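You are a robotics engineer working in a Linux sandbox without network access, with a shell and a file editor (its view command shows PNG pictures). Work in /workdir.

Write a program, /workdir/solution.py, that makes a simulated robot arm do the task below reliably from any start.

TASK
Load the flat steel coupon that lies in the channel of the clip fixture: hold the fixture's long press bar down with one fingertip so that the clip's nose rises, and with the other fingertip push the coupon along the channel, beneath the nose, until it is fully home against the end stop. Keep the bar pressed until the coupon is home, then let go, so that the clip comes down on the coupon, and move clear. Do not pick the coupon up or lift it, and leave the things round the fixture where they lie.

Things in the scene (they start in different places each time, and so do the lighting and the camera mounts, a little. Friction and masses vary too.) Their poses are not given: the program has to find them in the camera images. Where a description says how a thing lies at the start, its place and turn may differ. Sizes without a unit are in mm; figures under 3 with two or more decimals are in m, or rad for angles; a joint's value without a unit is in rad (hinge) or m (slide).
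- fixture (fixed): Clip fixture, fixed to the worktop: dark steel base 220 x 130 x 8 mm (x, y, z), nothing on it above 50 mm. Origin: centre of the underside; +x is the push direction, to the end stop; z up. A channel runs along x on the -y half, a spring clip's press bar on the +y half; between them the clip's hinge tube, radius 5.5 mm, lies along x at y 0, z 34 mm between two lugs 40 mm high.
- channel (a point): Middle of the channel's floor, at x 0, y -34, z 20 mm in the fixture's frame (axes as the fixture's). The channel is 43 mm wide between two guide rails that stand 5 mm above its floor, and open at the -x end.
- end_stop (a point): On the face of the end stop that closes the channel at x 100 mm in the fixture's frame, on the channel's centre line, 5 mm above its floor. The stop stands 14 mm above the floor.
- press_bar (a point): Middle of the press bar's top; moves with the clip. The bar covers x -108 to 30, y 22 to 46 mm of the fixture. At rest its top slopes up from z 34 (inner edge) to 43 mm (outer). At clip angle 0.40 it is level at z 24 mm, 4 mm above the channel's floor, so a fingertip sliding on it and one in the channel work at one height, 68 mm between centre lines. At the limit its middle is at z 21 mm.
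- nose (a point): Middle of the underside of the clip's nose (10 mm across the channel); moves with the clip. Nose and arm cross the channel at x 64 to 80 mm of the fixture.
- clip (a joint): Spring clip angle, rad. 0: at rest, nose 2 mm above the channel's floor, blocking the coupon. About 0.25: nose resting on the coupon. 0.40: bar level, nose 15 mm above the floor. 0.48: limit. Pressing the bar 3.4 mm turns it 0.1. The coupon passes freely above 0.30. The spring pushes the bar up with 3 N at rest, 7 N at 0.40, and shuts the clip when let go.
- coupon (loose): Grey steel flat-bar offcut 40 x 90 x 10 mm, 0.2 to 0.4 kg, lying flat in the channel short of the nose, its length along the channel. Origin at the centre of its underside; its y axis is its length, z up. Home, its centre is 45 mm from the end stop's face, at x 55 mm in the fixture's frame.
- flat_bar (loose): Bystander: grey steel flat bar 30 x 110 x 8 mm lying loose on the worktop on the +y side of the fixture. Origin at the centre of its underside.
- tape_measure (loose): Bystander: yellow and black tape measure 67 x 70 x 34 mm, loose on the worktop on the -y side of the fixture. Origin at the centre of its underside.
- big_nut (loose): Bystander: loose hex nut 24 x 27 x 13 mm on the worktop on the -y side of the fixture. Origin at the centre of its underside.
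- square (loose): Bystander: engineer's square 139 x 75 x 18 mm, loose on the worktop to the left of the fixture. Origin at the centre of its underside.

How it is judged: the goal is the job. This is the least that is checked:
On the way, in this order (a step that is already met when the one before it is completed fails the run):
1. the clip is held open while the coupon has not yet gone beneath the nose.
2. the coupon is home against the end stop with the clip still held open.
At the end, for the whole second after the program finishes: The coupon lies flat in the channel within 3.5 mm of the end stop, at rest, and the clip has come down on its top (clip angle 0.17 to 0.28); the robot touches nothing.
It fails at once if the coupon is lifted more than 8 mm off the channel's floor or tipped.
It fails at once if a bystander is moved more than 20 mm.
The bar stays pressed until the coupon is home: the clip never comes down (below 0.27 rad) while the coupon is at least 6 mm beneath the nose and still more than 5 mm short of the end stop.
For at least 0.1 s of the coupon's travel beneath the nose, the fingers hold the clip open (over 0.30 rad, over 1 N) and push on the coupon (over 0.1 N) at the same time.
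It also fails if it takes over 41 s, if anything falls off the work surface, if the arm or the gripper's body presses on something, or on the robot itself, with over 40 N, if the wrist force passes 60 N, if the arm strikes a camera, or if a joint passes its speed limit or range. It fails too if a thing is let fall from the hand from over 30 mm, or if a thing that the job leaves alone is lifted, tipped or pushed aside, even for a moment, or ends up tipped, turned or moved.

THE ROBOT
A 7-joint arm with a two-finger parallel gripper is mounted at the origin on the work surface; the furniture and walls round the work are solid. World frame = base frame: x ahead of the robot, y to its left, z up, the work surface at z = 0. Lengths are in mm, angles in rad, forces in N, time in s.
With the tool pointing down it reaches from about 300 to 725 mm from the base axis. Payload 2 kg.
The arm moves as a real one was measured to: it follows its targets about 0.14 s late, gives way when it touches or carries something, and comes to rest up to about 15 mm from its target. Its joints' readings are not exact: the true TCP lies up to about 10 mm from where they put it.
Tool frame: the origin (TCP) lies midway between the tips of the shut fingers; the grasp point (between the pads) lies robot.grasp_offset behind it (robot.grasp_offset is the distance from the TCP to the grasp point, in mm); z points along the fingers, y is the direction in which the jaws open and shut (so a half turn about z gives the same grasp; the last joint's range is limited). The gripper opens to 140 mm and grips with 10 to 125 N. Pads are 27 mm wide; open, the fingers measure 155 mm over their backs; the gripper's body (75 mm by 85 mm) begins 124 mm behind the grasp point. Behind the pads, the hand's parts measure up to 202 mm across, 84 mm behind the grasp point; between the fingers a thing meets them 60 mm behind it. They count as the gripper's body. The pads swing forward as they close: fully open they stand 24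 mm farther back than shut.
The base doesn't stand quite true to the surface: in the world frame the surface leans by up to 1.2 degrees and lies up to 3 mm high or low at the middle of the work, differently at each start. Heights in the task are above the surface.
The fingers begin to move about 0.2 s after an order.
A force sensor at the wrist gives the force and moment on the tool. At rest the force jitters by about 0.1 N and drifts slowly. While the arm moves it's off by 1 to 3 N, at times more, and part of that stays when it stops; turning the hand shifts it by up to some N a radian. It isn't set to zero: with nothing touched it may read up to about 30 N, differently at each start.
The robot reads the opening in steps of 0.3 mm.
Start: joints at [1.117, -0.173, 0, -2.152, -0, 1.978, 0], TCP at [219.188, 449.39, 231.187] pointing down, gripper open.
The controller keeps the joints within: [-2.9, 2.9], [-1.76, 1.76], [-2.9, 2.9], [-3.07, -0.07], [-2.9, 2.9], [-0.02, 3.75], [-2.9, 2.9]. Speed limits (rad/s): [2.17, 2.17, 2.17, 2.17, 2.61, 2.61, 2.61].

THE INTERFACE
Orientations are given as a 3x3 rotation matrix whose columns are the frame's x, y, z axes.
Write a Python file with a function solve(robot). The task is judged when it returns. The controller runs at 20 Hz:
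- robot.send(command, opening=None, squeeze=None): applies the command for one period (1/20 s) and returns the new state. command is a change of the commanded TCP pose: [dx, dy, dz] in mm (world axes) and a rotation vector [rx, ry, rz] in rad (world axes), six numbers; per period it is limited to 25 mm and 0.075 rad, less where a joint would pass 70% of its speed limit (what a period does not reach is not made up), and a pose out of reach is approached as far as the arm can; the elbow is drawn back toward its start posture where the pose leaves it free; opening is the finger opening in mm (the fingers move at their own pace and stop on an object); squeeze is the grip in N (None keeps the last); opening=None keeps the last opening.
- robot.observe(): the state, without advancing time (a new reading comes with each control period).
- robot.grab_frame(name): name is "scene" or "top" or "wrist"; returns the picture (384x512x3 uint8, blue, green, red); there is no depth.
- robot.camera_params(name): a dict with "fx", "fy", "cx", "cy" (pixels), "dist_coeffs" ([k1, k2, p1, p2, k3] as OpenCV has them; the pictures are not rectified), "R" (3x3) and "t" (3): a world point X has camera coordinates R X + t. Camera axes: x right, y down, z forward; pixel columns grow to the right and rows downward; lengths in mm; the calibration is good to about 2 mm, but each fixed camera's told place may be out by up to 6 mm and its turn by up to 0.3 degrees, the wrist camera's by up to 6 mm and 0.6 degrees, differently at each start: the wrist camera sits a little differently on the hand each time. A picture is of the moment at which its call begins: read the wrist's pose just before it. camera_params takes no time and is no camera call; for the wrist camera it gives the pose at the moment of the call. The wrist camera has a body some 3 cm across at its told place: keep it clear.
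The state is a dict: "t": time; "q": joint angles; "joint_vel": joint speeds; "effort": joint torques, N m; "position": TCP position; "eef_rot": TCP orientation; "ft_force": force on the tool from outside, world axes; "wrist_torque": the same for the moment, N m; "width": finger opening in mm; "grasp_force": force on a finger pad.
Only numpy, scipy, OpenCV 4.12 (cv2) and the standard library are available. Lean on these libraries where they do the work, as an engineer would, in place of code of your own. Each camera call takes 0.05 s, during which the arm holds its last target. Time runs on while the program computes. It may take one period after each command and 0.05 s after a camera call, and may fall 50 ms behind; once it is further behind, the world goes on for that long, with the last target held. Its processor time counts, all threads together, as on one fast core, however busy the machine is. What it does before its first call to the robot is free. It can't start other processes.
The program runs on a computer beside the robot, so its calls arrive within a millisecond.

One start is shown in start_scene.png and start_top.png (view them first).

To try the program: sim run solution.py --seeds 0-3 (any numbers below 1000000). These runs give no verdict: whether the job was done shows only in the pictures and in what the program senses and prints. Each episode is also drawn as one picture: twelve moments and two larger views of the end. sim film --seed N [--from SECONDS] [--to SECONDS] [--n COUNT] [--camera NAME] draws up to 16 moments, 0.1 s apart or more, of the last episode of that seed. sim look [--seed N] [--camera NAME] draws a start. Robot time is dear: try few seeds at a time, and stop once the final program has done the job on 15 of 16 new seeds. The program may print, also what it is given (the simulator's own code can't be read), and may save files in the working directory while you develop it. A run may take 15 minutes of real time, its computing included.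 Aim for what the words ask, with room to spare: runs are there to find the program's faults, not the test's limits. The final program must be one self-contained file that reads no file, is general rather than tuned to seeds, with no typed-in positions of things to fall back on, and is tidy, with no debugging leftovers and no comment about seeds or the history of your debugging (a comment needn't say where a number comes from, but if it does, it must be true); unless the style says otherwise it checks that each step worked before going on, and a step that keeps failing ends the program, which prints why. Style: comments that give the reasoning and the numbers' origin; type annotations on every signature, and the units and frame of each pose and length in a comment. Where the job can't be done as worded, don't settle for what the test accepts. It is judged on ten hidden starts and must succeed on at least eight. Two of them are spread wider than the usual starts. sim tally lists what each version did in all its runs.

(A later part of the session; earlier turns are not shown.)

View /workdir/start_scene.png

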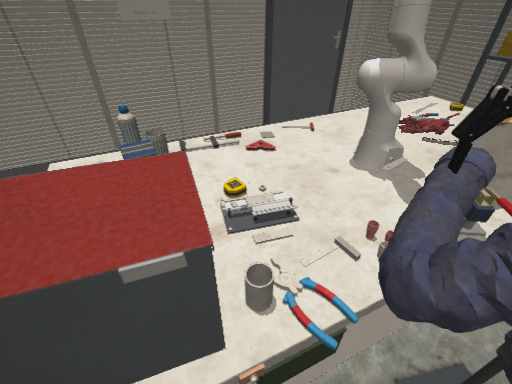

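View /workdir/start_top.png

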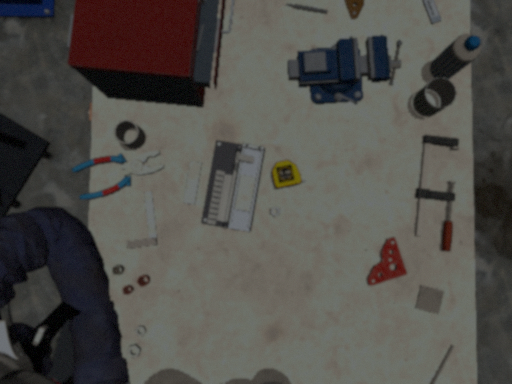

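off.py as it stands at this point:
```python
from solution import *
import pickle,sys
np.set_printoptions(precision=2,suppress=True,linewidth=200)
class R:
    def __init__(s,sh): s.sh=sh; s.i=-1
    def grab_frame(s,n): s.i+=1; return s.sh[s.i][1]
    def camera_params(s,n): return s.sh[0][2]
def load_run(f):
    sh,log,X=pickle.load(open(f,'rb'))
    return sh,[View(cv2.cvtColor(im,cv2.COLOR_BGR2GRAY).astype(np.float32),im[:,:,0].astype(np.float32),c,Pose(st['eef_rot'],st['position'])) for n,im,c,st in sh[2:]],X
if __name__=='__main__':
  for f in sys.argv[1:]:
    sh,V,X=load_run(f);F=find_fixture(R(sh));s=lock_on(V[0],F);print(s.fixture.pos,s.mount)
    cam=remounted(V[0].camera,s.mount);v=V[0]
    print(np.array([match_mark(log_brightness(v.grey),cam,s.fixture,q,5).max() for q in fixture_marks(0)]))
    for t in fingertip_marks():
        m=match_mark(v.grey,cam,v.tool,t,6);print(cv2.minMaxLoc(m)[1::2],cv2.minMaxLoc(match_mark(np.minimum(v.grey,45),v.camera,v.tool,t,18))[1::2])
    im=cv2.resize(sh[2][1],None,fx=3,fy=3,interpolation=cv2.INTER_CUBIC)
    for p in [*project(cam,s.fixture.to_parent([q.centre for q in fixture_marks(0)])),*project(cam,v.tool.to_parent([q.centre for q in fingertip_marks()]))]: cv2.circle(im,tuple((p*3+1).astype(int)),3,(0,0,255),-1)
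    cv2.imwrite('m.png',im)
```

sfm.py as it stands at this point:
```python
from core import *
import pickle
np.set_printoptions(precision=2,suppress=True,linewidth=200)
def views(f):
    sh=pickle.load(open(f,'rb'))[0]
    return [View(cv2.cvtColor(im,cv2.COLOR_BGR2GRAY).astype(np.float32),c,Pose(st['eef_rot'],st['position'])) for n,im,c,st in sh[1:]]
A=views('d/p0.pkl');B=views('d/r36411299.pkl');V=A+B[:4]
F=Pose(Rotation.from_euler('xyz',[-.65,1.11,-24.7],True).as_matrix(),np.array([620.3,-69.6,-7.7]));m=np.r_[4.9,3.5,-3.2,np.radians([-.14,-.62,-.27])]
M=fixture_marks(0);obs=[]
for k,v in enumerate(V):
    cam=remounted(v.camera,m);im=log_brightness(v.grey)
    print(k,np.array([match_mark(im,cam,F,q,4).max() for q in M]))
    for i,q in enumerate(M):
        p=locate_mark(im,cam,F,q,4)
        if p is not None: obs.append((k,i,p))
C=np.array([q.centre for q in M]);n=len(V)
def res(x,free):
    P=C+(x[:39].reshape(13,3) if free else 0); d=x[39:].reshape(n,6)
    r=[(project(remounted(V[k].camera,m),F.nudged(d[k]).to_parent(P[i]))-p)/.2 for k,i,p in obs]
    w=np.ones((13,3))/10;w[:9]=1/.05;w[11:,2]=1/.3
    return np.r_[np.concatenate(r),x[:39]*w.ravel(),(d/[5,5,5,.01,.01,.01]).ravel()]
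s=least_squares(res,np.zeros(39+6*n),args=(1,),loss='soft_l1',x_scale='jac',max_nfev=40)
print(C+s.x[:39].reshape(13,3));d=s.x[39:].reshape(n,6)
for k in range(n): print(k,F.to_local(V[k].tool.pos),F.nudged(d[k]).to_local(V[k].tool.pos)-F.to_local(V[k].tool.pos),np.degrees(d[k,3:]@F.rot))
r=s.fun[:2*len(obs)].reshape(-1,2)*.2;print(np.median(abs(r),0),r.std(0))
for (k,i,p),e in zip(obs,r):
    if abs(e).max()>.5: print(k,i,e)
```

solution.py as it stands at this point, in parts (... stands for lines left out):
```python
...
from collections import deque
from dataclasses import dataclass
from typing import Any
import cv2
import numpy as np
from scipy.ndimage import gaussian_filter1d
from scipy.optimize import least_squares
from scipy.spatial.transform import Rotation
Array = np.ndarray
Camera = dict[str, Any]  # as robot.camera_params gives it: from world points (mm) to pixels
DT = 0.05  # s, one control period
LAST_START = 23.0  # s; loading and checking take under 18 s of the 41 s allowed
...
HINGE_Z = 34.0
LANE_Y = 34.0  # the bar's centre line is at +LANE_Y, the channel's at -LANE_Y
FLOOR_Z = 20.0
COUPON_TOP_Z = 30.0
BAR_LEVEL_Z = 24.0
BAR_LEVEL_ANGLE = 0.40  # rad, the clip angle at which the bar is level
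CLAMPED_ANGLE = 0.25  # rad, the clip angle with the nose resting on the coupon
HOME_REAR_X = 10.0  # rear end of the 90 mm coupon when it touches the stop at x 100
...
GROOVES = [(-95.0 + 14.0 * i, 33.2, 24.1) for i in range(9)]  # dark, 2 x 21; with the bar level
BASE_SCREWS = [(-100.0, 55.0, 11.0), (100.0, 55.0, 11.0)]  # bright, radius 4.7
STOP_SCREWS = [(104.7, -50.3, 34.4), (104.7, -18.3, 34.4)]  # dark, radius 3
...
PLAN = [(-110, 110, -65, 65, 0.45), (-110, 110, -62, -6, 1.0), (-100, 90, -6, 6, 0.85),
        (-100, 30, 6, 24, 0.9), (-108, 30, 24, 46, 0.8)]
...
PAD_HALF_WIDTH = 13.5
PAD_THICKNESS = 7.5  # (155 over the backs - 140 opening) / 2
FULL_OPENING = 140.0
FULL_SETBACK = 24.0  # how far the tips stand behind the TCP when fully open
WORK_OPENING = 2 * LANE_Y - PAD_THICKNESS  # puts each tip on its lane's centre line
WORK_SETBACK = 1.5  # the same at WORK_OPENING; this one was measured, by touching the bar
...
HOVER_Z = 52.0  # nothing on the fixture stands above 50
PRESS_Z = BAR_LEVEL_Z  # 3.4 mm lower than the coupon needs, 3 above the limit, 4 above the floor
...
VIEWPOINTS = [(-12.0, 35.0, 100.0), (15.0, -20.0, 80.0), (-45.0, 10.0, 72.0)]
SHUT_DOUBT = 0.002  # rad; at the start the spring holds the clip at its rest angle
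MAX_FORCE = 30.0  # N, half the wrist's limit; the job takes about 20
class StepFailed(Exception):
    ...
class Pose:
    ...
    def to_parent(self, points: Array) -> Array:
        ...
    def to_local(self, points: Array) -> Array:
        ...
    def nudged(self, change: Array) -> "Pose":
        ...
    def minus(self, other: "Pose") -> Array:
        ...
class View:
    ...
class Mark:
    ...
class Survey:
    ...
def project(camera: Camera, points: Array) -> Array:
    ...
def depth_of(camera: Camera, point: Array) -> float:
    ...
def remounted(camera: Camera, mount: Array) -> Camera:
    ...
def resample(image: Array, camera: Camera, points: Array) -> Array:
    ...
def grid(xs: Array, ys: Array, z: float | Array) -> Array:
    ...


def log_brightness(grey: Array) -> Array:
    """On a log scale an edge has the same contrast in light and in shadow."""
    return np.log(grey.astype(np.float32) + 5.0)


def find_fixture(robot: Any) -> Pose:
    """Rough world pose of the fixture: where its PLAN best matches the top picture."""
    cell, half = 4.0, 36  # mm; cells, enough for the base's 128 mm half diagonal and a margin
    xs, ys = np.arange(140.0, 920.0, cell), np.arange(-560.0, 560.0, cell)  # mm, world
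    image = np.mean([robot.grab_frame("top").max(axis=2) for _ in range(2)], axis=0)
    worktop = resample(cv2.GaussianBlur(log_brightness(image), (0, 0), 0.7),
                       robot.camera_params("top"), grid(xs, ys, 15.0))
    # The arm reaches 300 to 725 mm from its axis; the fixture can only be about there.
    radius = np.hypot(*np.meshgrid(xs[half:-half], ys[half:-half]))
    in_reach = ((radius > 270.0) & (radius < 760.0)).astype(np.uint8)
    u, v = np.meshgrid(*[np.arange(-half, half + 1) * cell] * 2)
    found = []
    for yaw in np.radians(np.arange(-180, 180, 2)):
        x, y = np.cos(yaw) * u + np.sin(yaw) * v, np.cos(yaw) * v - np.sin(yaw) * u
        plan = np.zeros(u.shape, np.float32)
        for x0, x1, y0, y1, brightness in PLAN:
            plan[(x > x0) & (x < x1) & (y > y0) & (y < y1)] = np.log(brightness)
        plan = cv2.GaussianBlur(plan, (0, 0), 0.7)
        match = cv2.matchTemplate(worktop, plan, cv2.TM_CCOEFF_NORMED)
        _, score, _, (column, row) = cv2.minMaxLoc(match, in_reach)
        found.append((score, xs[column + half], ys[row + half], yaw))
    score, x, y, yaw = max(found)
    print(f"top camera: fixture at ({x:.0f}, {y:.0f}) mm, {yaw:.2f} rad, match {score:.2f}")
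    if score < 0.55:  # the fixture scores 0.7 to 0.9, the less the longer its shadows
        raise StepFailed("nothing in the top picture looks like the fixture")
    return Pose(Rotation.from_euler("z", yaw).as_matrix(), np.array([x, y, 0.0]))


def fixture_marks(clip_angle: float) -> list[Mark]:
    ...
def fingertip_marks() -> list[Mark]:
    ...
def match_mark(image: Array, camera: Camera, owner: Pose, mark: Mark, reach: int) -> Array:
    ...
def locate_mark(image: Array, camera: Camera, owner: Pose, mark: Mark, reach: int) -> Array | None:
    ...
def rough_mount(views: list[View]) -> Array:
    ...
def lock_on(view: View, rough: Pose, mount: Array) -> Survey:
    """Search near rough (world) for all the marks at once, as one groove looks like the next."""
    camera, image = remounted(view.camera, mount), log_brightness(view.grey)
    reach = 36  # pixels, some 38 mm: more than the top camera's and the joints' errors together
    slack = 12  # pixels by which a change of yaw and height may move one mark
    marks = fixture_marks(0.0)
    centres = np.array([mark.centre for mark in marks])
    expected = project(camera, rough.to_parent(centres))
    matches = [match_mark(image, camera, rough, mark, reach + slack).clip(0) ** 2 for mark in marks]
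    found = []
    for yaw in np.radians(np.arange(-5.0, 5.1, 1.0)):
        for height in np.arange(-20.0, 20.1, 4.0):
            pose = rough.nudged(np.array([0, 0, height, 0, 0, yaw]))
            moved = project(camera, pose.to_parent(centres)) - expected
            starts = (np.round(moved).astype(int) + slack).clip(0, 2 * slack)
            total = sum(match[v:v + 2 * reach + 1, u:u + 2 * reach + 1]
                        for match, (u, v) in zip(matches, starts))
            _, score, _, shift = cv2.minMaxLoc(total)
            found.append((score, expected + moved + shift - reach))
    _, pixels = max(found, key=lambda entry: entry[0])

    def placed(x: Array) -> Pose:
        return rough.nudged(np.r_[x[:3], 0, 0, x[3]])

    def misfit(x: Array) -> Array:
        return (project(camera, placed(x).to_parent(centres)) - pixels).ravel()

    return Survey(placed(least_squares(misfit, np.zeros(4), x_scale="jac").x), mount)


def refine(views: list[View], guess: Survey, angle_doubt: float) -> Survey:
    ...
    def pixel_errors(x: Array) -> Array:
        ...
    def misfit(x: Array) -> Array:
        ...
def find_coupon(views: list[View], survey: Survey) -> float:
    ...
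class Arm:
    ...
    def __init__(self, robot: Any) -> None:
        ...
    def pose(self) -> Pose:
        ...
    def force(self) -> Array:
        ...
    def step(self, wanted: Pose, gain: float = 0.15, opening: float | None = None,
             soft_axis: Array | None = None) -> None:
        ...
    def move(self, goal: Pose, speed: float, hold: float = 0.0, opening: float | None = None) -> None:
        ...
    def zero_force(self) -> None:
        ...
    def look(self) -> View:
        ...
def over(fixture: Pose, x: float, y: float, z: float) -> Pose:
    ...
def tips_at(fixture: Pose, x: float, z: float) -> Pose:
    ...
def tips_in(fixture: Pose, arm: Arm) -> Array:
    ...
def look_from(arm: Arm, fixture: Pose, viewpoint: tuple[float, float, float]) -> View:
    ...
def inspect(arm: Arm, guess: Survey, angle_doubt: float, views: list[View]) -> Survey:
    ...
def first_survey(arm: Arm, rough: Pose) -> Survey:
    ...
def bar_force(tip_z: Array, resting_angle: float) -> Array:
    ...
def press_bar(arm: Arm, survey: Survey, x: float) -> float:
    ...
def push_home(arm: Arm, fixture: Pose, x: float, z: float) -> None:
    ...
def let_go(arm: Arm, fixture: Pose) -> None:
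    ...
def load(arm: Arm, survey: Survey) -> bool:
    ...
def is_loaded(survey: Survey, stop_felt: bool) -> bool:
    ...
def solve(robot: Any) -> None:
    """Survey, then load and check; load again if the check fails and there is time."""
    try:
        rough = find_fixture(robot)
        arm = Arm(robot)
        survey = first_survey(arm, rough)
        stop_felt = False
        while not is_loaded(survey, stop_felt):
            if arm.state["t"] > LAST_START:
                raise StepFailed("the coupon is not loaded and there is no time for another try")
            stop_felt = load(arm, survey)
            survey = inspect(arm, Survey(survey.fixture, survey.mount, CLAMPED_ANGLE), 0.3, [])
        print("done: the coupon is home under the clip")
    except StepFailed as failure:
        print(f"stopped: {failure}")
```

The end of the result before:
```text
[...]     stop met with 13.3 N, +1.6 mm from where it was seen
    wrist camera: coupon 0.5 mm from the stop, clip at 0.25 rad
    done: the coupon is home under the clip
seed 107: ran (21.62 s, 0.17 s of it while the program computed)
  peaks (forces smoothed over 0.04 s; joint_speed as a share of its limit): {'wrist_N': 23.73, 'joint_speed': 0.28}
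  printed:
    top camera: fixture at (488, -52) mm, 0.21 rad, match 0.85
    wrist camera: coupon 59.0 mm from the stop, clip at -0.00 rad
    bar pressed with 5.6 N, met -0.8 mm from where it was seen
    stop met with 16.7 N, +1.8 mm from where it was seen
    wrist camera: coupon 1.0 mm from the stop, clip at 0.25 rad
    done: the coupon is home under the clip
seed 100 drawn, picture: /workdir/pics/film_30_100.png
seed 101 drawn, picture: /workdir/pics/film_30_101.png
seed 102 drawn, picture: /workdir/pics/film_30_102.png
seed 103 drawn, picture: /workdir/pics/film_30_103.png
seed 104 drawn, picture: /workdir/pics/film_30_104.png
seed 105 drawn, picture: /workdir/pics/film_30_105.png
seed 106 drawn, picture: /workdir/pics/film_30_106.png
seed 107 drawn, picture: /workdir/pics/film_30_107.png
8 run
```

```bash
cd /workdir; sim film --seed 105 --from 8.5 --to 18 --n 16 --camera wrist; sim run solution.py --seeds 108-115 | tee f2.txt | grep -v drawn; python3 - <<'E'
import cv2,glob,numpy as np
for n,rng in enumerate((range(100,108),range(108,116))):
    T=[cv2.resize(cv2.imread(sorted(glob.glob(f'pics/film_*_{s}.png'),key=lambda p:-cv2.imread(p).shape[0]*(cv2.imread(p).shape[:2]==(1125,1200)))[0])[675:],(900,338),interpolation=cv2.INTER_AREA) for s in rng]
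    cv2.imwrite(f'm{n}.png',np.vstack([np.hstack(T[i:i+2]) for i in range(0,8,2)]))
E
```

View /workdir/m0.png

View /workdir/m1.png

```text
picture: /workdir/pics/part_0_105.png
seed 108: ran (21.17 s, 0.17 s of it while the program computed)
  peaks (forces smoothed over 0.04 s; joint_speed as a share of its limit): {'wrist_N': 24.19, 'joint_speed': 0.28}
  printed:
    top camera: fixture at (512, -32) mm, -0.14 rad, match 0.83
    wrist camera: coupon 64.0 mm from the stop, clip at -0.00 rad
    bar pressed with 6.0 N, met -1.4 mm from where it was seen
    stop met with 15.0 N, +1.7 mm from where it was seen
    wrist camera: coupon -0.5 mm from the stop, clip at 0.25 rad
    done: the coupon is home under the clip
seed 109: ran (20.64 s, 0.14 s of it while the program computed)
  peaks (forces smoothed over 0.04 s; joint_speed as a share of its limit): {'wrist_N': 20.99, 'joint_speed': 0.27}
  printed:
    top camera: fixture at (528, 0) mm, -0.17 rad, match 0.86
    wrist camera: coupon 55.0 mm from the stop, clip at 0.00 rad
    bar pressed with 6.3 N, met -0.4 mm from where it was seen
    stop met with 13.3 N, +1.3 mm from where it was seen
    wrist camera: coupon 0.0 mm from the stop, clip at 0.23 rad
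    done: the coupon is home under the clip
seed 110: ran (21.42 s, 0.17 s of it while the program computed)
  peaks (forces smoothed over 0.04 s; joint_speed as a share of its limit): {'wrist_N': 22.65, 'joint_speed': 0.26}
  printed:
    top camera: fixture at (552, -60) mm, 0.00 rad, match 0.80
    wrist camera: coupon 66.0 mm from the stop, clip at 0.00 rad
    bar pressed with 5.4 N, met -1.3 mm from where it was seen
    stop met with 14.9 N, +1.9 mm from where it was seen
    wrist camera: coupon 1.0 mm from the stop, clip at 0.24 rad
    done: the coupon is home under the clip
seed 111: ran (21.3 s, 0.15 s of it while the program computed)
  peaks (forces smoothed over 0.04 s; joint_speed as a share of its limit): {'wrist_N': 24.64, 'joint_speed': 0.26}
  printed:
    top camera: fixture at (512, 12) mm, 0.14 rad, match 0.64
    wrist camera: coupon 51.0 mm from the stop, clip at -0.00 rad
    bar pressed with 6.0 N, met -1.4 mm from where it was seen
    stop met with 16.0 N, +1.5 mm from where it was seen
    wrist camera: coupon 0.0 mm from the stop, clip at 0.22 rad
    done: the coupon is home under the clip
seed 112: ran (21.6 s, 0.15 s of it while the program computed)
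  peaks (forces smoothed over 0.04 s; joint_speed as a share of its limit): {'wrist_N': 19.46, 'joint_speed': 0.2}
  printed:
    top camera: fixture at (540, 84) mm, -0.42 rad, match 0.86
    wrist camera: coupon 68.5 mm from the stop, clip at 0.00 rad
    bar pressed with 6.1 N, met -0.7 mm from where it was seen
    stop met with 13.3 N, +1.1 mm from where it was seen
    wrist camera: coupon 0.0 mm from the stop, clip at 0.25 rad
    done: the coupon is home under the clip
seed 113: ran (21.02 s, 0.17 s of it while the program computed)
  peaks (forces smoothed over 0.04 s; joint_speed as a share of its limit): {'wrist_N': 19.78, 'joint_speed': 0.28}
  printed:
    top camera: fixture at (576, -64) mm, 0.10 rad, match 0.81
    wrist camera: coupon 59.0 mm from the stop, clip at -0.00 rad
    bar pressed with 6.0 N, met +0.4 mm from where it was seen
    stop met with 12.7 N, +1.4 mm from where it was seen
    wrist camera: coupon 0.0 mm from the stop, clip at 0.21 rad
    done: the coupon is home under the clip
seed 114: ran (21.8 s, 0.15 s of it while the program computed)
  peaks (forces smoothed over 0.04 s; joint_speed as a share of its limit): {'wrist_N': 19.95, 'joint_speed': 0.31}
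  printed:
    top camera: fixture at (544, -168) mm, 0.17 rad, match 0.81
    wrist camera: coupon 55.0 mm from the stop, clip at 0.00 rad
    bar pressed with 5.5 N, met -0.5 mm from where it was seen
    stop met with 13.6 N, +2.1 mm from where it was seen
    wrist camera: coupon 0.0 mm from the stop, clip at 0.26 rad
    done: the coupon is home under the clip
seed 115: ran (21.22 s, 0.17 s of it while the program computed)
  peaks (forces smoothed over 0.04 s; joint_speed as a share of its limit): {'wrist_N': 19.08, 'joint_speed': 0.31}
  printed:
    top camera: fixture at (604, -84) mm, 0.28 rad, match 0.85
    wrist camera: coupon 70.0 mm from the stop, clip at 0.00 rad
    bar pressed with 5.7 N, met +0.8 mm from where it was seen
    stop met with 13.2 N, +1.9 mm from where it was seen
    wrist camera: coupon 0.0 mm from the stop, clip at 0.25 rad
    done: the coupon is home under the clip
8 run
```

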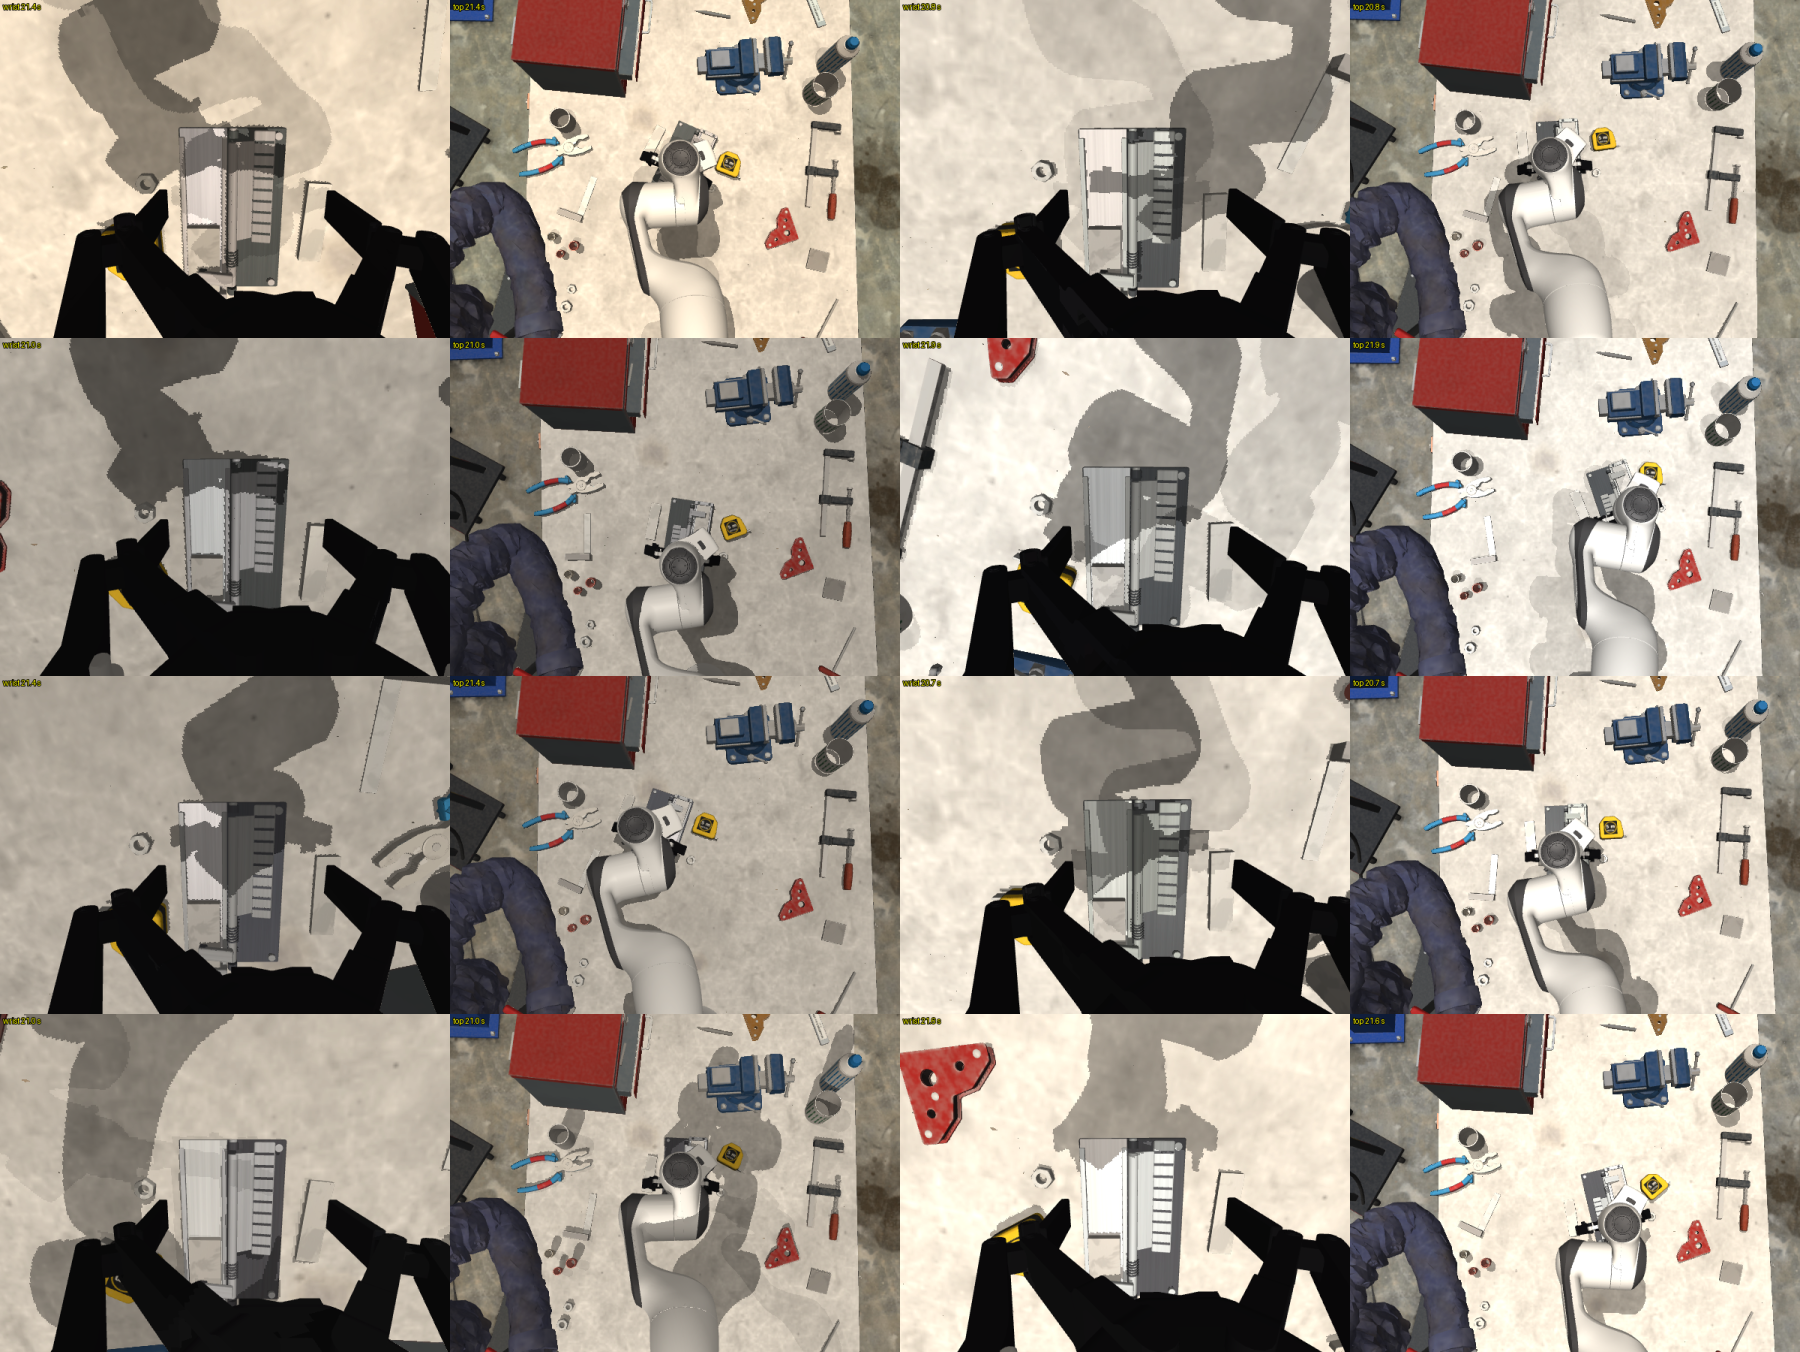

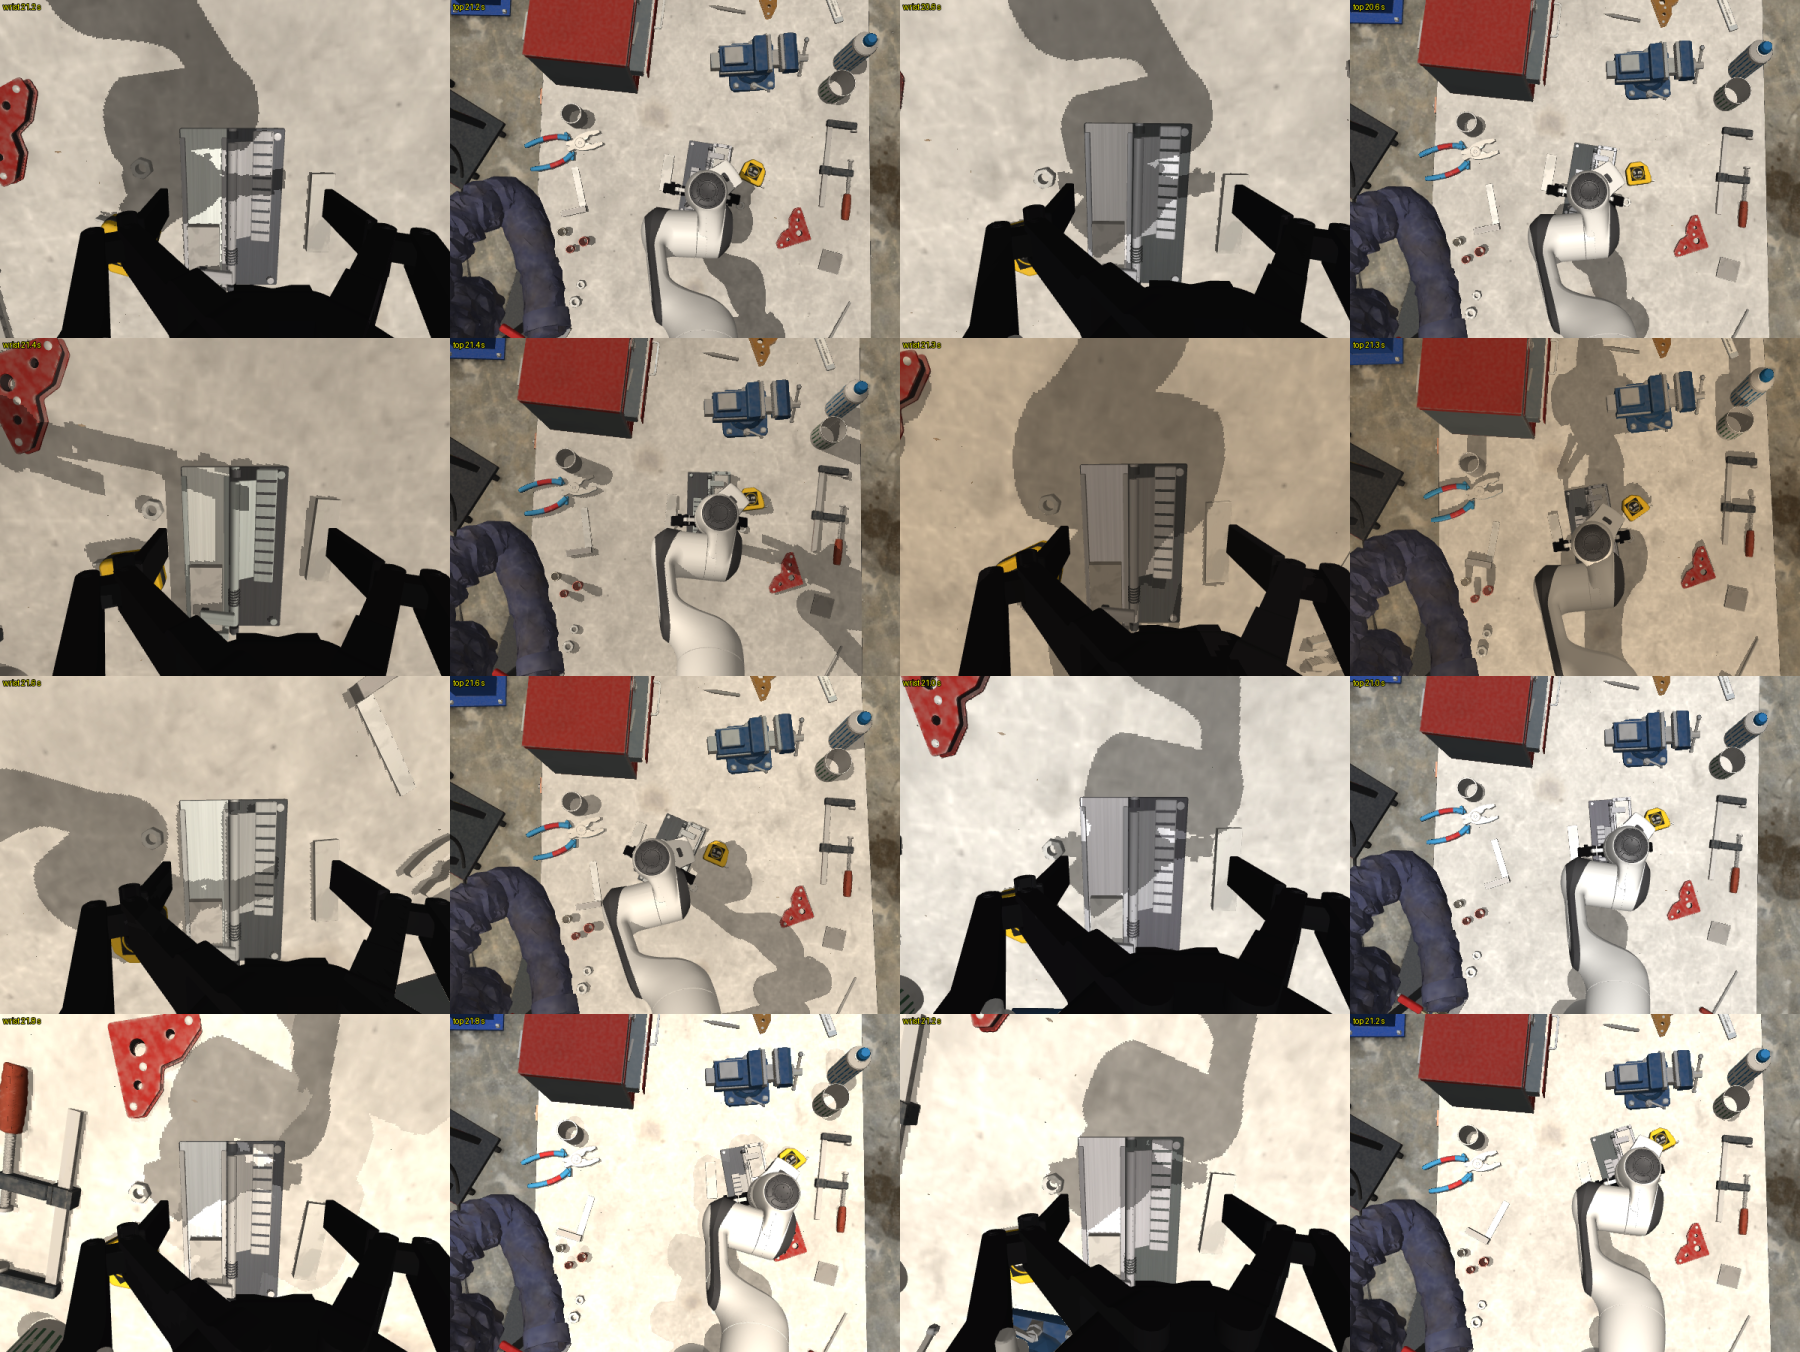

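View /workdir/pics/part_0_105.png

```bash
cd /workdir; for s in 111 106 $(seq 200 247); do sim look --seed $s --camera top >/dev/null; done; cat > off4.py <<'E'
from off import *
import inspect as I,solution,io,contextlib
src=I.getsource(find_fixture).replace("        found.append((score,","        ALL.append(match*in_reach)\n        found.append((score,").replace("0.55:","0.0:")
cam=load_run('d/r36411299.pkl')[0][0][2];out=[]
for s in [111,106,*range(200,248)]:
    im=cv2.imread(f'pics/look_{s}.png');d=dict(vars(solution),ALL=[]);exec(src,d)
    with contextlib.redirect_stdout(io.StringIO()): F=d['find_fixture'](R([(0,im,cam)]*2))
    A=np.array(d['ALL']);k,i,j=np.unravel_index(A.argmax(),A.shape);B=A.copy();B[max(k-12,0):k+13,max(i-12,0):i+13,max(j-12,0):j+13]=0
    out.append((round(float(A.max()-B.max()),2),s,round(float(A.max()),2),F.pos[:2].tolist(),2*int(k)-180))
for o in sorted(out)[:8]:print(o)
print(np.min([o[3]+[o[4]] for o in out],0),np.max([o[3]+[o[4]] for o in out],0))
E
python3 off4.py
```

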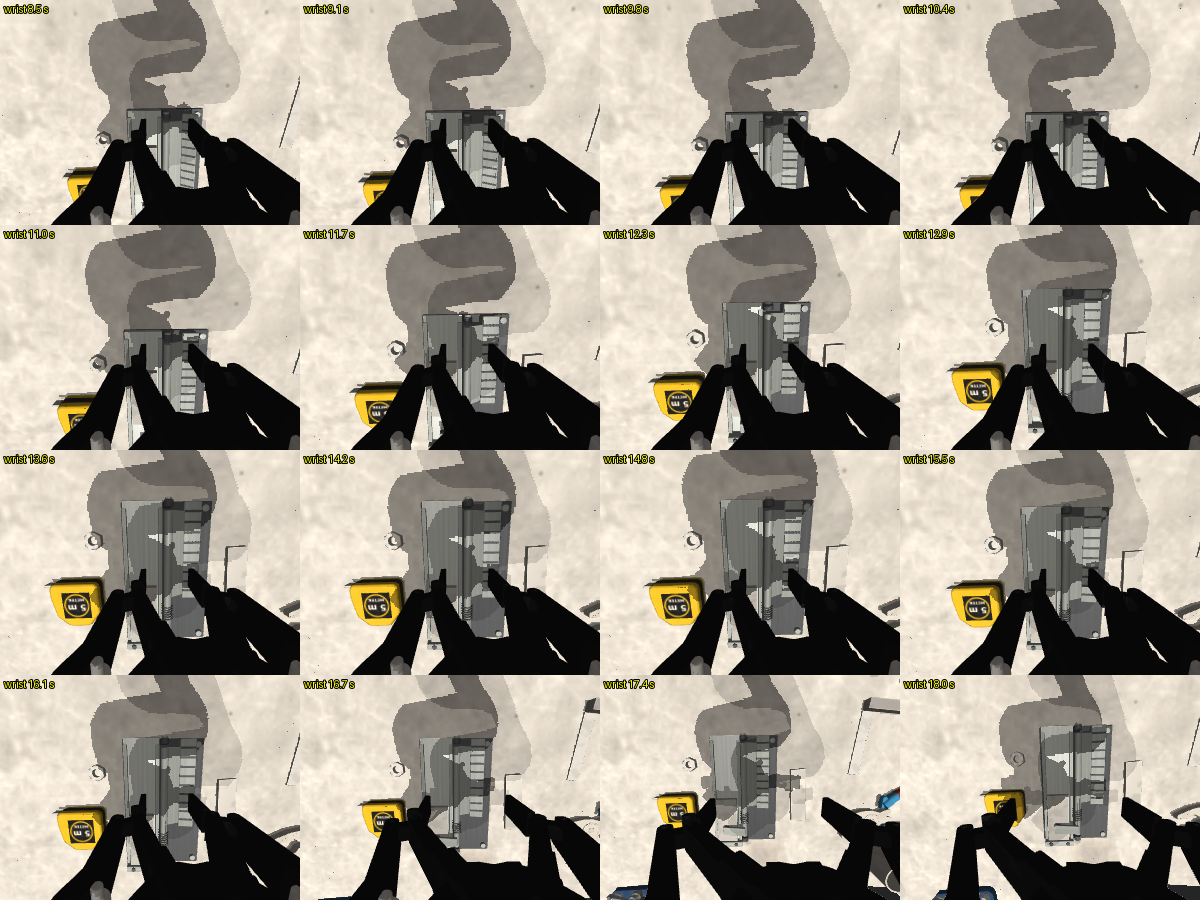

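```text
[ WARN:0@0.305] global loadsave.cpp:275 findDecoder imread_('pics/look_111.png'): can't open/read file: check file path/integrity
Traceback (most recent call last):
  File "/workdir/off4.py", line 7, in <module>
    with contextlib.redirect_stdout(io.StringIO()): F=d['find_fixture'](R([(0,im,cam)]*2))
                                                      ~~~~~~~~~~~~~~~~~^^^^^^^^^^^^^^^^^^^
  File "<string>", line 5, in find_fixture
AttributeError: 'NoneType' object has no attribute 'max'
```

```bash
cd /workdir; ls -tr pics | grep look | tr '\n' ' '; sim look --seed 111 --camera top
```

```text
look_1.png look_2.png look_3.png look_4.png look_5.png look_6.png look_7.png look_8.png look_9.png look_10.png look_11.png look_12.png look_13.png look_14.png look_15.png look_16.png look_17.png look_18.png look_19.png look_20.png look_21.png look_22.png look_23.png look_24.png look_25.png look_26.png look_27.png look_28.png look_29.png look_30.png look_31.png look_32.png look_33.png look_34.png look_35.png look_36.png look_37.png look_38.png look_39.png look_40.png look_41.png look_42.png look_43.png look_44.png look_45.png look_46.png look_47.png look_48.png look_49.png look_50.png look_51.png look_52.png look_53.png look_54.png look_55.png look_56.png look_57.png look_58.png look_59.png picture: /workdir/pics/look_60.png
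```

```bash
cd /workdir; sed -i 's/for s in \[111,106,\*range(200,248)\]:/for n,s in enumerate([111,106,*range(200,248)],10):/; s/look_{s}/look_{n}/' off4.py; python3 off4.py
```

```text
(0.06, 111, 0.64, [512.0, 16.0], 10)
(0.13, 106, 0.7, [588.0, 36.0], -4)
(0.14, 234, 0.75, [488.0, -60.0], -10)
(0.16, 208, 0.79, [536.0, 92.0], 2)
(0.16, 211, 0.82, [480.0, 112.0], 6)
(0.18, 216, 0.84, [516.0, 108.0], 4)
(0.18, 222, 0.84, [504.0, 96.0], 20)
(0.18, 244, 0.79, [536.0, -28.0], 6)
[ 456. -160.  -26.] [628. 144.  26.]
```

```bash
cd /workdir; sim tally | tail -25; cp solution.py /tmp/tested.py; sed -i 's/# the fixture scores 0.7 to 0.9, the less the longer its shadows/# the fixture scores about 0.85, and as little as 0.64 among long shadows/' solution.py; python3 -c "
import ast;print('same code:',ast.dump(ast.parse(open('solution.py').read()))==ast.dump(ast.parse(open('/tmp/tested.py').read())))"; mkdir -p dev; mv ang.py core.py exp?.py fault.py meas.py mont.py off*.py probe.py rec*.py run.py sfm.py show.py test0.py vis0.py m*.png p_*.png *.txt d dev/; ls; sed -n '1,75p;300,520p' solution.py
```

```text
version 1, probe.py: 1 runs, on seeds 0; peak wrist force 0 N, highest fall 0 mm, largest shift of a thing to be left alone 0 mm
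version 2, probe.py: 1 runs, on seeds 0; peak wrist force 1 N, highest fall 0 mm, largest shift of a thing to be left alone 0 mm
version 3, run.py: 1 runs, on seeds 0; peak wrist force 15 N, highest fall 0 mm, largest shift of a thing to be left alone 0 mm
version 4, run.py: 2 runs, on seeds 0-1; peak wrist force 36 N, highest fall 0 mm, largest shift of a thing to be left alone 0 mm
version 5, run.py: 2 runs, on seeds 1-2; peak wrist force 27 N, highest fall 0 mm, largest shift of a thing to be left alone 0 mm
version 6, run.py: 6 runs, on seeds 1-6; peak wrist force 25 N, highest fall 0 mm, largest shift of a thing to be left alone 0 mm
version 7, run.py: 4 runs, on seeds 5,7-9; peak wrist force 22 N, highest fall 0 mm, largest shift of a thing to be left alone 0 mm
version 8, fault.py: 1 runs, on seeds 4; peak wrist force 19 N, highest fall 0 mm, largest shift of a thing to be left alone 0 mm
version 9, run.py: 4 runs, on seeds 9-12; peak wrist force 24 N, highest fall 0 mm, largest shift of a thing to be left alone 0 mm
version 10, solution.py as it stands: 16 runs, on seeds 100-115; peak wrist force 25 N, highest fall 0 mm, largest shift of a thing to be left alone 0 mm
same code: True
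dev
pics
solution.py
start_scene.png
start_top.png
"""Load the coupon into the clip fixture.

The fingers are opened so that one tip lies over the press bar and the other over the channel.
Lowering the hand then opens the clip, and sliding it along the fixture pushes the coupon home.

1. The top camera finds the fixture to a couple of centimetres.
2. Wrist pictures of its grooves and screws, and of the robot's own fingertips, place it relative
   to the fingers to about a millimetre, and show where the coupon lies.
3. The hand presses the bar; the height at which the spring is met sets the depth.
4. The hand slides until the coupon stalls on the end stop, eases back and rises.
5. The wrist camera checks the coupon and the clip.

Lengths are in mm, angles in rad, forces in N, times in s.
"""
from collections import deque
from dataclasses import dataclass
from typing import Any

import cv2
import numpy as np
from scipy.ndimage import gaussian_filter1d
from scipy.optimize import least_squares
from scipy.spatial.transform import Rotation

Array = np.ndarray
Camera = dict[str, Any]  # as robot.camera_params gives it: from world points (mm) to pixels

DT = 0.05  # s, one control period
LAST_START = 23.0  # s; loading and checking take under 18 s of the 41 s allowed

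# The fixture, from the task's description: mm in the fixture frame.
HINGE_Z = 34.0
LANE_Y = 34.0  # the bar's centre line is at +LANE_Y, the channel's at -LANE_Y
FLOOR_Z = 20.0
COUPON_TOP_Z = 30.0
BAR_LEVEL_Z = 24.0
BAR_LEVEL_ANGLE = 0.40  # rad, the clip angle at which the bar is level
CLAMPED_ANGLE = 0.25  # rad, the clip angle with the nose resting on the coupon
HOME_REAR_X = 10.0  # rear end of the 90 mm coupon when it touches the stop at x 100

# Its markings, triangulated from wrist pictures: mm in the fixture frame.
GROOVES = [(-95.0 + 14.0 * i, 33.2, 24.1) for i in range(9)]  # dark, 2 x 21; with the bar level
BASE_SCREWS = [(-100.0, 55.0, 11.0), (100.0, 55.0, 11.0)]  # bright, radius 4.7
STOP_SCREWS = [(104.7, -50.3, 34.4), (104.7, -18.3, 34.4)]  # dark, radius 3
# Its look from above: x0, x1, y0, y1 (mm, fixture frame) and rough brightness, the worktop's
# being 1, of the base, channel, hinge tube, lever plate and bar.
PLAN = [(-110, 110, -65, 65, 0.45), (-110, 110, -62, -6, 1.0), (-100, 90, -6, 6, 0.85),
        (-100, 30, 6, 24, 0.9), (-108, 30, 24, 46, 0.8)]

# The hand, from the robot's description: mm in the tool frame.
PAD_HALF_WIDTH = 13.5
PAD_THICKNESS = 7.5  # (155 over the backs - 140 opening) / 2
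FULL_OPENING = 140.0
FULL_SETBACK = 24.0  # how far the tips stand behind the TCP when fully open
WORK_OPENING = 2 * LANE_Y - PAD_THICKNESS  # puts each tip on its lane's centre line
WORK_SETBACK = 1.5  # the same at WORK_OPENING; this one was measured, by touching the bar

# Fingertip heights, mm in the fixture frame.
HOVER_Z = 52.0  # nothing on the fixture stands above 50
PRESS_Z = BAR_LEVEL_Z  # 3.4 mm lower than the coupon needs, 3 above the limit, 4 above the floor
# TCP places for the wrist pictures, mm in the fixture frame. They differ along x so that the
# hand's shadow falls elsewhere in each, and along y to show the fixture's lean.
VIEWPOINTS = [(-12.0, 35.0, 100.0), (15.0, -20.0, 80.0), (-45.0, 10.0, 72.0)]

SHUT_DOUBT = 0.002  # rad; at the start the spring holds the clip at its rest angle
MAX_FORCE = 30.0  # N, half the wrist's limit; the job takes about 20


class StepFailed(Exception):
    """A step did not work; the message says why."""


@dataclass
class Pose:
    """A frame within its parent, normally the world: its axes, and its origin in mm."""
        camera, image = remounted(view.camera, guess.mount), log_brightness(view.grey)
        pixels = ([locate_mark(image, camera, guess.fixture, mark, 5) for mark in marks]
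                  + [locate_mark(view.grey, camera, view.tool, tip, 6) for tip in tips])
        sightings.append([(np.nan, np.nan) if pixel is None else pixel for pixel in pixels])
    seen = np.isfinite(sightings)
    if seen[:, :len(marks)].mean() < 0.35 or not seen[:, len(marks):].any():
        raise StepFailed("the wrist pictures show too little of the fixture or the fingertips")

    # x: change of the fixture's pose (6), mount (6), clip angle (1), each view's shift (3 each).
    def pixel_errors(x: Array) -> Array:
        fixture = guess.fixture.nudged(x[:6])
        centres = fixture.to_parent([mark.centre for mark in fixture_marks(x[12])])
        pixels = [project(remounted(view.camera, x[6:12]),
                          np.vstack([centres + shift, view.tool.to_parent([t.centre for t in tips])]))
                  for view, shift in zip(views, x[13:].reshape(-1, 3))]
        return ((np.array(pixels) - sightings) / scatter)[seen]

    def misfit(x: Array) -> Array:
        # Stray sightings count little. The mount and the lean are held near zero by about their
        # stated spreads; the joints' readings agree from view to view to about 0.6 mm.
        errors = pixel_errors(x)
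        lean = guess.fixture.nudged(x[:6]).rot[:2, 2]
        return np.r_[np.arcsinh(errors), x[6:9] / 4.0, x[9:12] / 0.006, lean / 0.012,
                     (x[12] - guess.clip_angle) / angle_doubt, x[13:] / 0.6]

    start = np.r_[np.zeros(6), guess.mount, guess.clip_angle, np.zeros(3 * len(views))]
    x = least_squares(misfit, start, x_scale="jac", ftol=1e-4, max_nfev=30).x
    if np.median(np.abs(pixel_errors(x))) > 2.0:
        raise StepFailed("the marks in the wrist pictures do not fit the fixture")
    return Survey(guess.fixture.nudged(x[:6]), x[6:12], float(x[12]))


def find_coupon(views: list[View], survey: Survey) -> float:
    """x (mm, fixture frame) of the coupon's rear end, or NaN if it does not show.

    It is a straight step from the light floor to the darker coupon, which is also browner, so the
    step is clearest in blue. The hand's shadow has such edges too, but elsewhere in each view.
    """
    step = 0.5
    xs = np.arange(-100.0, HOME_REAR_X + 8.0, step)
    ys = -LANE_Y + np.arange(-15.0, 15.1, 2.0)
    falls = []
    for view in views:
        camera = remounted(view.camera, survey.mount)
        camera_x = survey.fixture.to_local(-camera["R"].T @ camera["t"])[0]
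        # From behind, the coupon's outline is the foot of its rear face; otherwise its top edge.
        outline_z = np.where(xs > camera_x, FLOOR_Z, COUPON_TOP_Z)
        points = survey.fixture.to_parent(grid(xs, ys, outline_z))
        strip = resample(log_brightness(view.blue), camera, points)
        fall = -gaussian_filter1d(strip, 1.2 / step, axis=1, order=1) / step
        falls.append(np.median(fall, axis=0))
    # A geometric mean is large only where every view shows the step; 0.002 is about the noise.
    score = np.exp(np.log(np.clip(falls, 0.002, None)).mean(axis=0))
    return float(xs[score.argmax()]) if score.max() > 0.015 else np.nan


# ---------------------------------------------------------------- moving


class Arm:
    """Leads the TCP through world poses, and trims away the offset at which the arm would settle."""

    def __init__(self, robot: Any) -> None:
        self.robot = robot
        self.state = robot.observe()
        self.sent = self.pose  # the controller's target
        self.wanted = deque([self.pose] * 3, maxlen=3)  # the arm follows some three periods late
        self.trim = np.zeros(6)  # mm and rad in world axes, added to the wanted pose
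        self.force_zero = np.array(self.state["ft_force"])

    @property
    def pose(self) -> Pose:
        """The TCP in the world, as the joints read."""
        return Pose(np.array(self.state["eef_rot"]), np.array(self.state["position"]))

    @property
    def force(self) -> Array:
        """N on the tool in world axes, since the last zeroing."""
        return self.state["ft_force"] - self.force_zero

    def step(self, wanted: Pose, gain: float = 0.15, opening: float | None = None,
             soft_axis: Array | None = None) -> None:
        """One period toward wanted (world). Along soft_axis (world) the arm is left to give way."""
        self.wanted.append(wanted)
        change = wanted.nudged(self.trim).minus(self.sent)
        self.state = self.robot.send(change, opening=opening)
        self.sent = self.sent.nudged(change)
        error = self.wanted[0].minus(self.pose)
        if soft_axis is not None:
            error[:3] -= soft_axis * (soft_axis @ error[:3])
        self.trim += gain * error

    def move(self, goal: Pose, speed: float, hold: float = 0.0, opening: float | None = None) -> None:
        """Go straight to goal (world) at a mean speed in mm/s, then settle for hold seconds."""
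        start = self.wanted[-1]
        change = goal.minus(start)
        seconds = max(np.linalg.norm(change[:3]) / speed, np.linalg.norm(change[3:]) / 0.7, 0.4)
        for u in np.linspace(0, 1, round(seconds / DT) + 1)[1:]:
            # A low gain, since most of the error on the move is lag that will go by itself.
            self.step(start.nudged(change * u * u * (3 - 2 * u)), 0.04, opening)
        for _ in range(round(hold / DT)):
            self.step(goal, opening=opening)

    def zero_force(self) -> None:
        readings = []
        for _ in range(5):
            self.step(self.wanted[-1])
            readings.append(self.state["ft_force"])
        self.force_zero = np.mean(readings, axis=0)

    def look(self) -> View:
        self.state = self.robot.observe()
        camera = self.robot.camera_params("wrist")
        image = self.robot.grab_frame("wrist").astype(np.float32)
        return View(cv2.cvtColor(image, cv2.COLOR_BGR2GRAY), image[:, :, 0], camera, self.pose)


def over(fixture: Pose, x: float, y: float, z: float) -> Pose:
    """World pose of a TCP at x, y, z (mm, fixture frame), pointing down, jaws across the fixture."""
    return Pose(fixture.rot @ np.diag([1.0, -1.0, -1.0]), fixture.to_parent(np.array([x, y, z])))


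def tips_at(fixture: Pose, x: float, z: float) -> Pose:
    """World pose of the TCP with the tips on their lanes at x and height z (mm, fixture frame)."""
    return over(fixture, x, 0.0, z - WORK_SETBACK)


def tips_in(fixture: Pose, arm: Arm) -> Array:
    """The point midway between the tips at WORK_OPENING, mm in the fixture frame."""
    return fixture.to_local(arm.pose.to_parent(np.array([0.0, 0.0, -WORK_SETBACK])))


# ---------------------------------------------------------------- the job


def look_from(arm: Arm, fixture: Pose, viewpoint: tuple[float, float, float]) -> View:
    """A picture from a viewpoint (mm, fixture frame), with the arm all but at rest."""
    arm.move(over(fixture, *viewpoint), 120.0, hold=0.45, opening=FULL_OPENING)
    return arm.look()


def inspect(arm: Arm, guess: Survey, angle_doubt: float, views: list[View]) -> Survey:
    """Complete views from the remaining VIEWPOINTS, and measure the fixture, clip and coupon."""
    views = views + [look_from(arm, guess.fixture, point) for point in VIEWPOINTS[len(views):]]
    survey = refine(views, guess, angle_doubt)
    survey.coupon_rear = find_coupon(views, survey)
    print(f"wrist camera: coupon {HOME_REAR_X - survey.coupon_rear:.1f} mm from the stop, "
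          f"clip at {survey.clip_angle:.2f} rad")
    return survey


def first_survey(arm: Arm, rough: Pose) -> Survey:
    """Travel to the fixture, known roughly in the world, and measure it."""
    # A person's arm lies below the start pose: rise, cross high, and come down over the fixture.
    arm.move(arm.wanted[-1].nudged(np.array([0, 0, 40.0, 0, 0, 0])), 100.0)
    on_the_way = [arm.look()]
    arm.move(over(rough, *VIEWPOINTS[0][:2], 250.0), 280.0)
    on_the_way.append(arm.look())
    for tries_left in (1, 0):
        view = look_from(arm, rough, VIEWPOINTS[0])
        try:
            guess = lock_on(view, rough, rough_mount([view, *on_the_way]))
            return inspect(arm, refine([view], guess, SHUT_DOUBT), SHUT_DOUBT, [view])
        except StepFailed as failure:
            if not tries_left:
                raise
            print(f"looking again: {failure}")
            rough = rough.nudged(np.array([-15.0, 0, 0, 0, 0, 0]))  # moves the shadows too


def bar_force(tip_z: Array, resting_angle: float) -> Array:
    """The spring's push (N) on a tip at heights tip_z (mm, fixture frame) on the bar's lane."""
    angles = np.linspace(BAR_LEVEL_ANGLE, resting_angle, 20)
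    slope = BAR_LEVEL_ANGLE - angles
    # The tip bears on the bar about 0.5 mm outside its lane: pictures show the bar level 13.9 mm
    # below the first touch. The spring gives 3 N at rest and 7 N at 0.40.
    heights = HINGE_Z + (LANE_Y + 0.5) * np.tan(slope) - (HINGE_Z - BAR_LEVEL_Z) / np.cos(slope)
    return np.interp(tip_z, np.r_[heights, heights[-1] + 0.5], np.r_[3.0 + 10.0 * angles, 0.0])


def press_bar(arm: Arm, survey: Survey, x: float) -> float:
    """Press the bar at x; returns the tips' height to keep (both mm, fixture frame)."""
    fixture = survey.fixture
    arm.move(tips_at(fixture, x, HOVER_Z), 70.0, hold=0.6, opening=WORK_OPENING)
    arm.zero_force()
    heights, forces = [], []
    for z in np.r_[np.arange(HOVER_Z, PRESS_Z + 1.0, -0.9), [PRESS_Z + 1.0] * 10]:
        arm.step(tips_at(fixture, x, z))
        heights.append(tips_in(fixture, arm)[2])
        forces.append(arm.force @ fixture.rot[:, 2])
        if forces[-1] > 18.0:  # over twice what the spring gives
            raise StepFailed(f"a finger met something solid at a height of {heights[-1]:.0f} mm")
    if np.mean(forces[-5:]) < 3.0:
        raise StepFailed("the bar's spring was not felt")
    # The spring's preload makes a sharp step in the force, which shows the bar's true height.
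    resting = CLAMPED_ANGLE if survey.clip_angle > CLAMPED_ANGLE / 2 else 0.0
    offsets = np.arange(-5.0, 5.01, 0.1)
    offset = offsets[np.argmin([np.var(forces - bar_force(heights - o, resting)) for o in offsets])]
    z = PRESS_Z + offset
    for _ in range(30):
        arm.step(tips_at(fixture, x, z))
        if tips_in(fixture, arm)[2] < z + 1.0:
            print(f"bar pressed with {forces[-1]:.1f} N, met {offset:+.1f} mm from where it was seen")
            return z
    raise StepFailed("the bar does not go down far enough")


def push_home(arm: Arm, fixture: Pose, x: float, z: float) -> None:
    """Slide at height z from x (mm, fixture frame) until the coupon is hard against the stop."""
    along = fixture.rot[:, 0]
    home = HOME_REAR_X - PAD_HALF_WIDTH
    # The arm is a spring of about 0.5 N/mm along the push. When the tips stand for 0.5 s while
    # the target runs on by 15 mm, they push some 6 N harder than it took to slide the coupon.
    recent = deque([-np.inf], maxlen=11)
    for target in np.arange(x, home + 90.0, 30.0 * DT):
        arm.step(tips_at(fixture, target, z), 0.2, soft_axis=along)
        tips = tips_in(fixture, arm)
        recent.append(tips[0])
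        pushing = -arm.force @ along
        if tips[0] > home - 2.5 and recent[-1] - recent[0] < 0.6:
            print(f"stop met with {pushing:.1f} N, {tips[0] - home:+.1f} mm from where it was seen")
```

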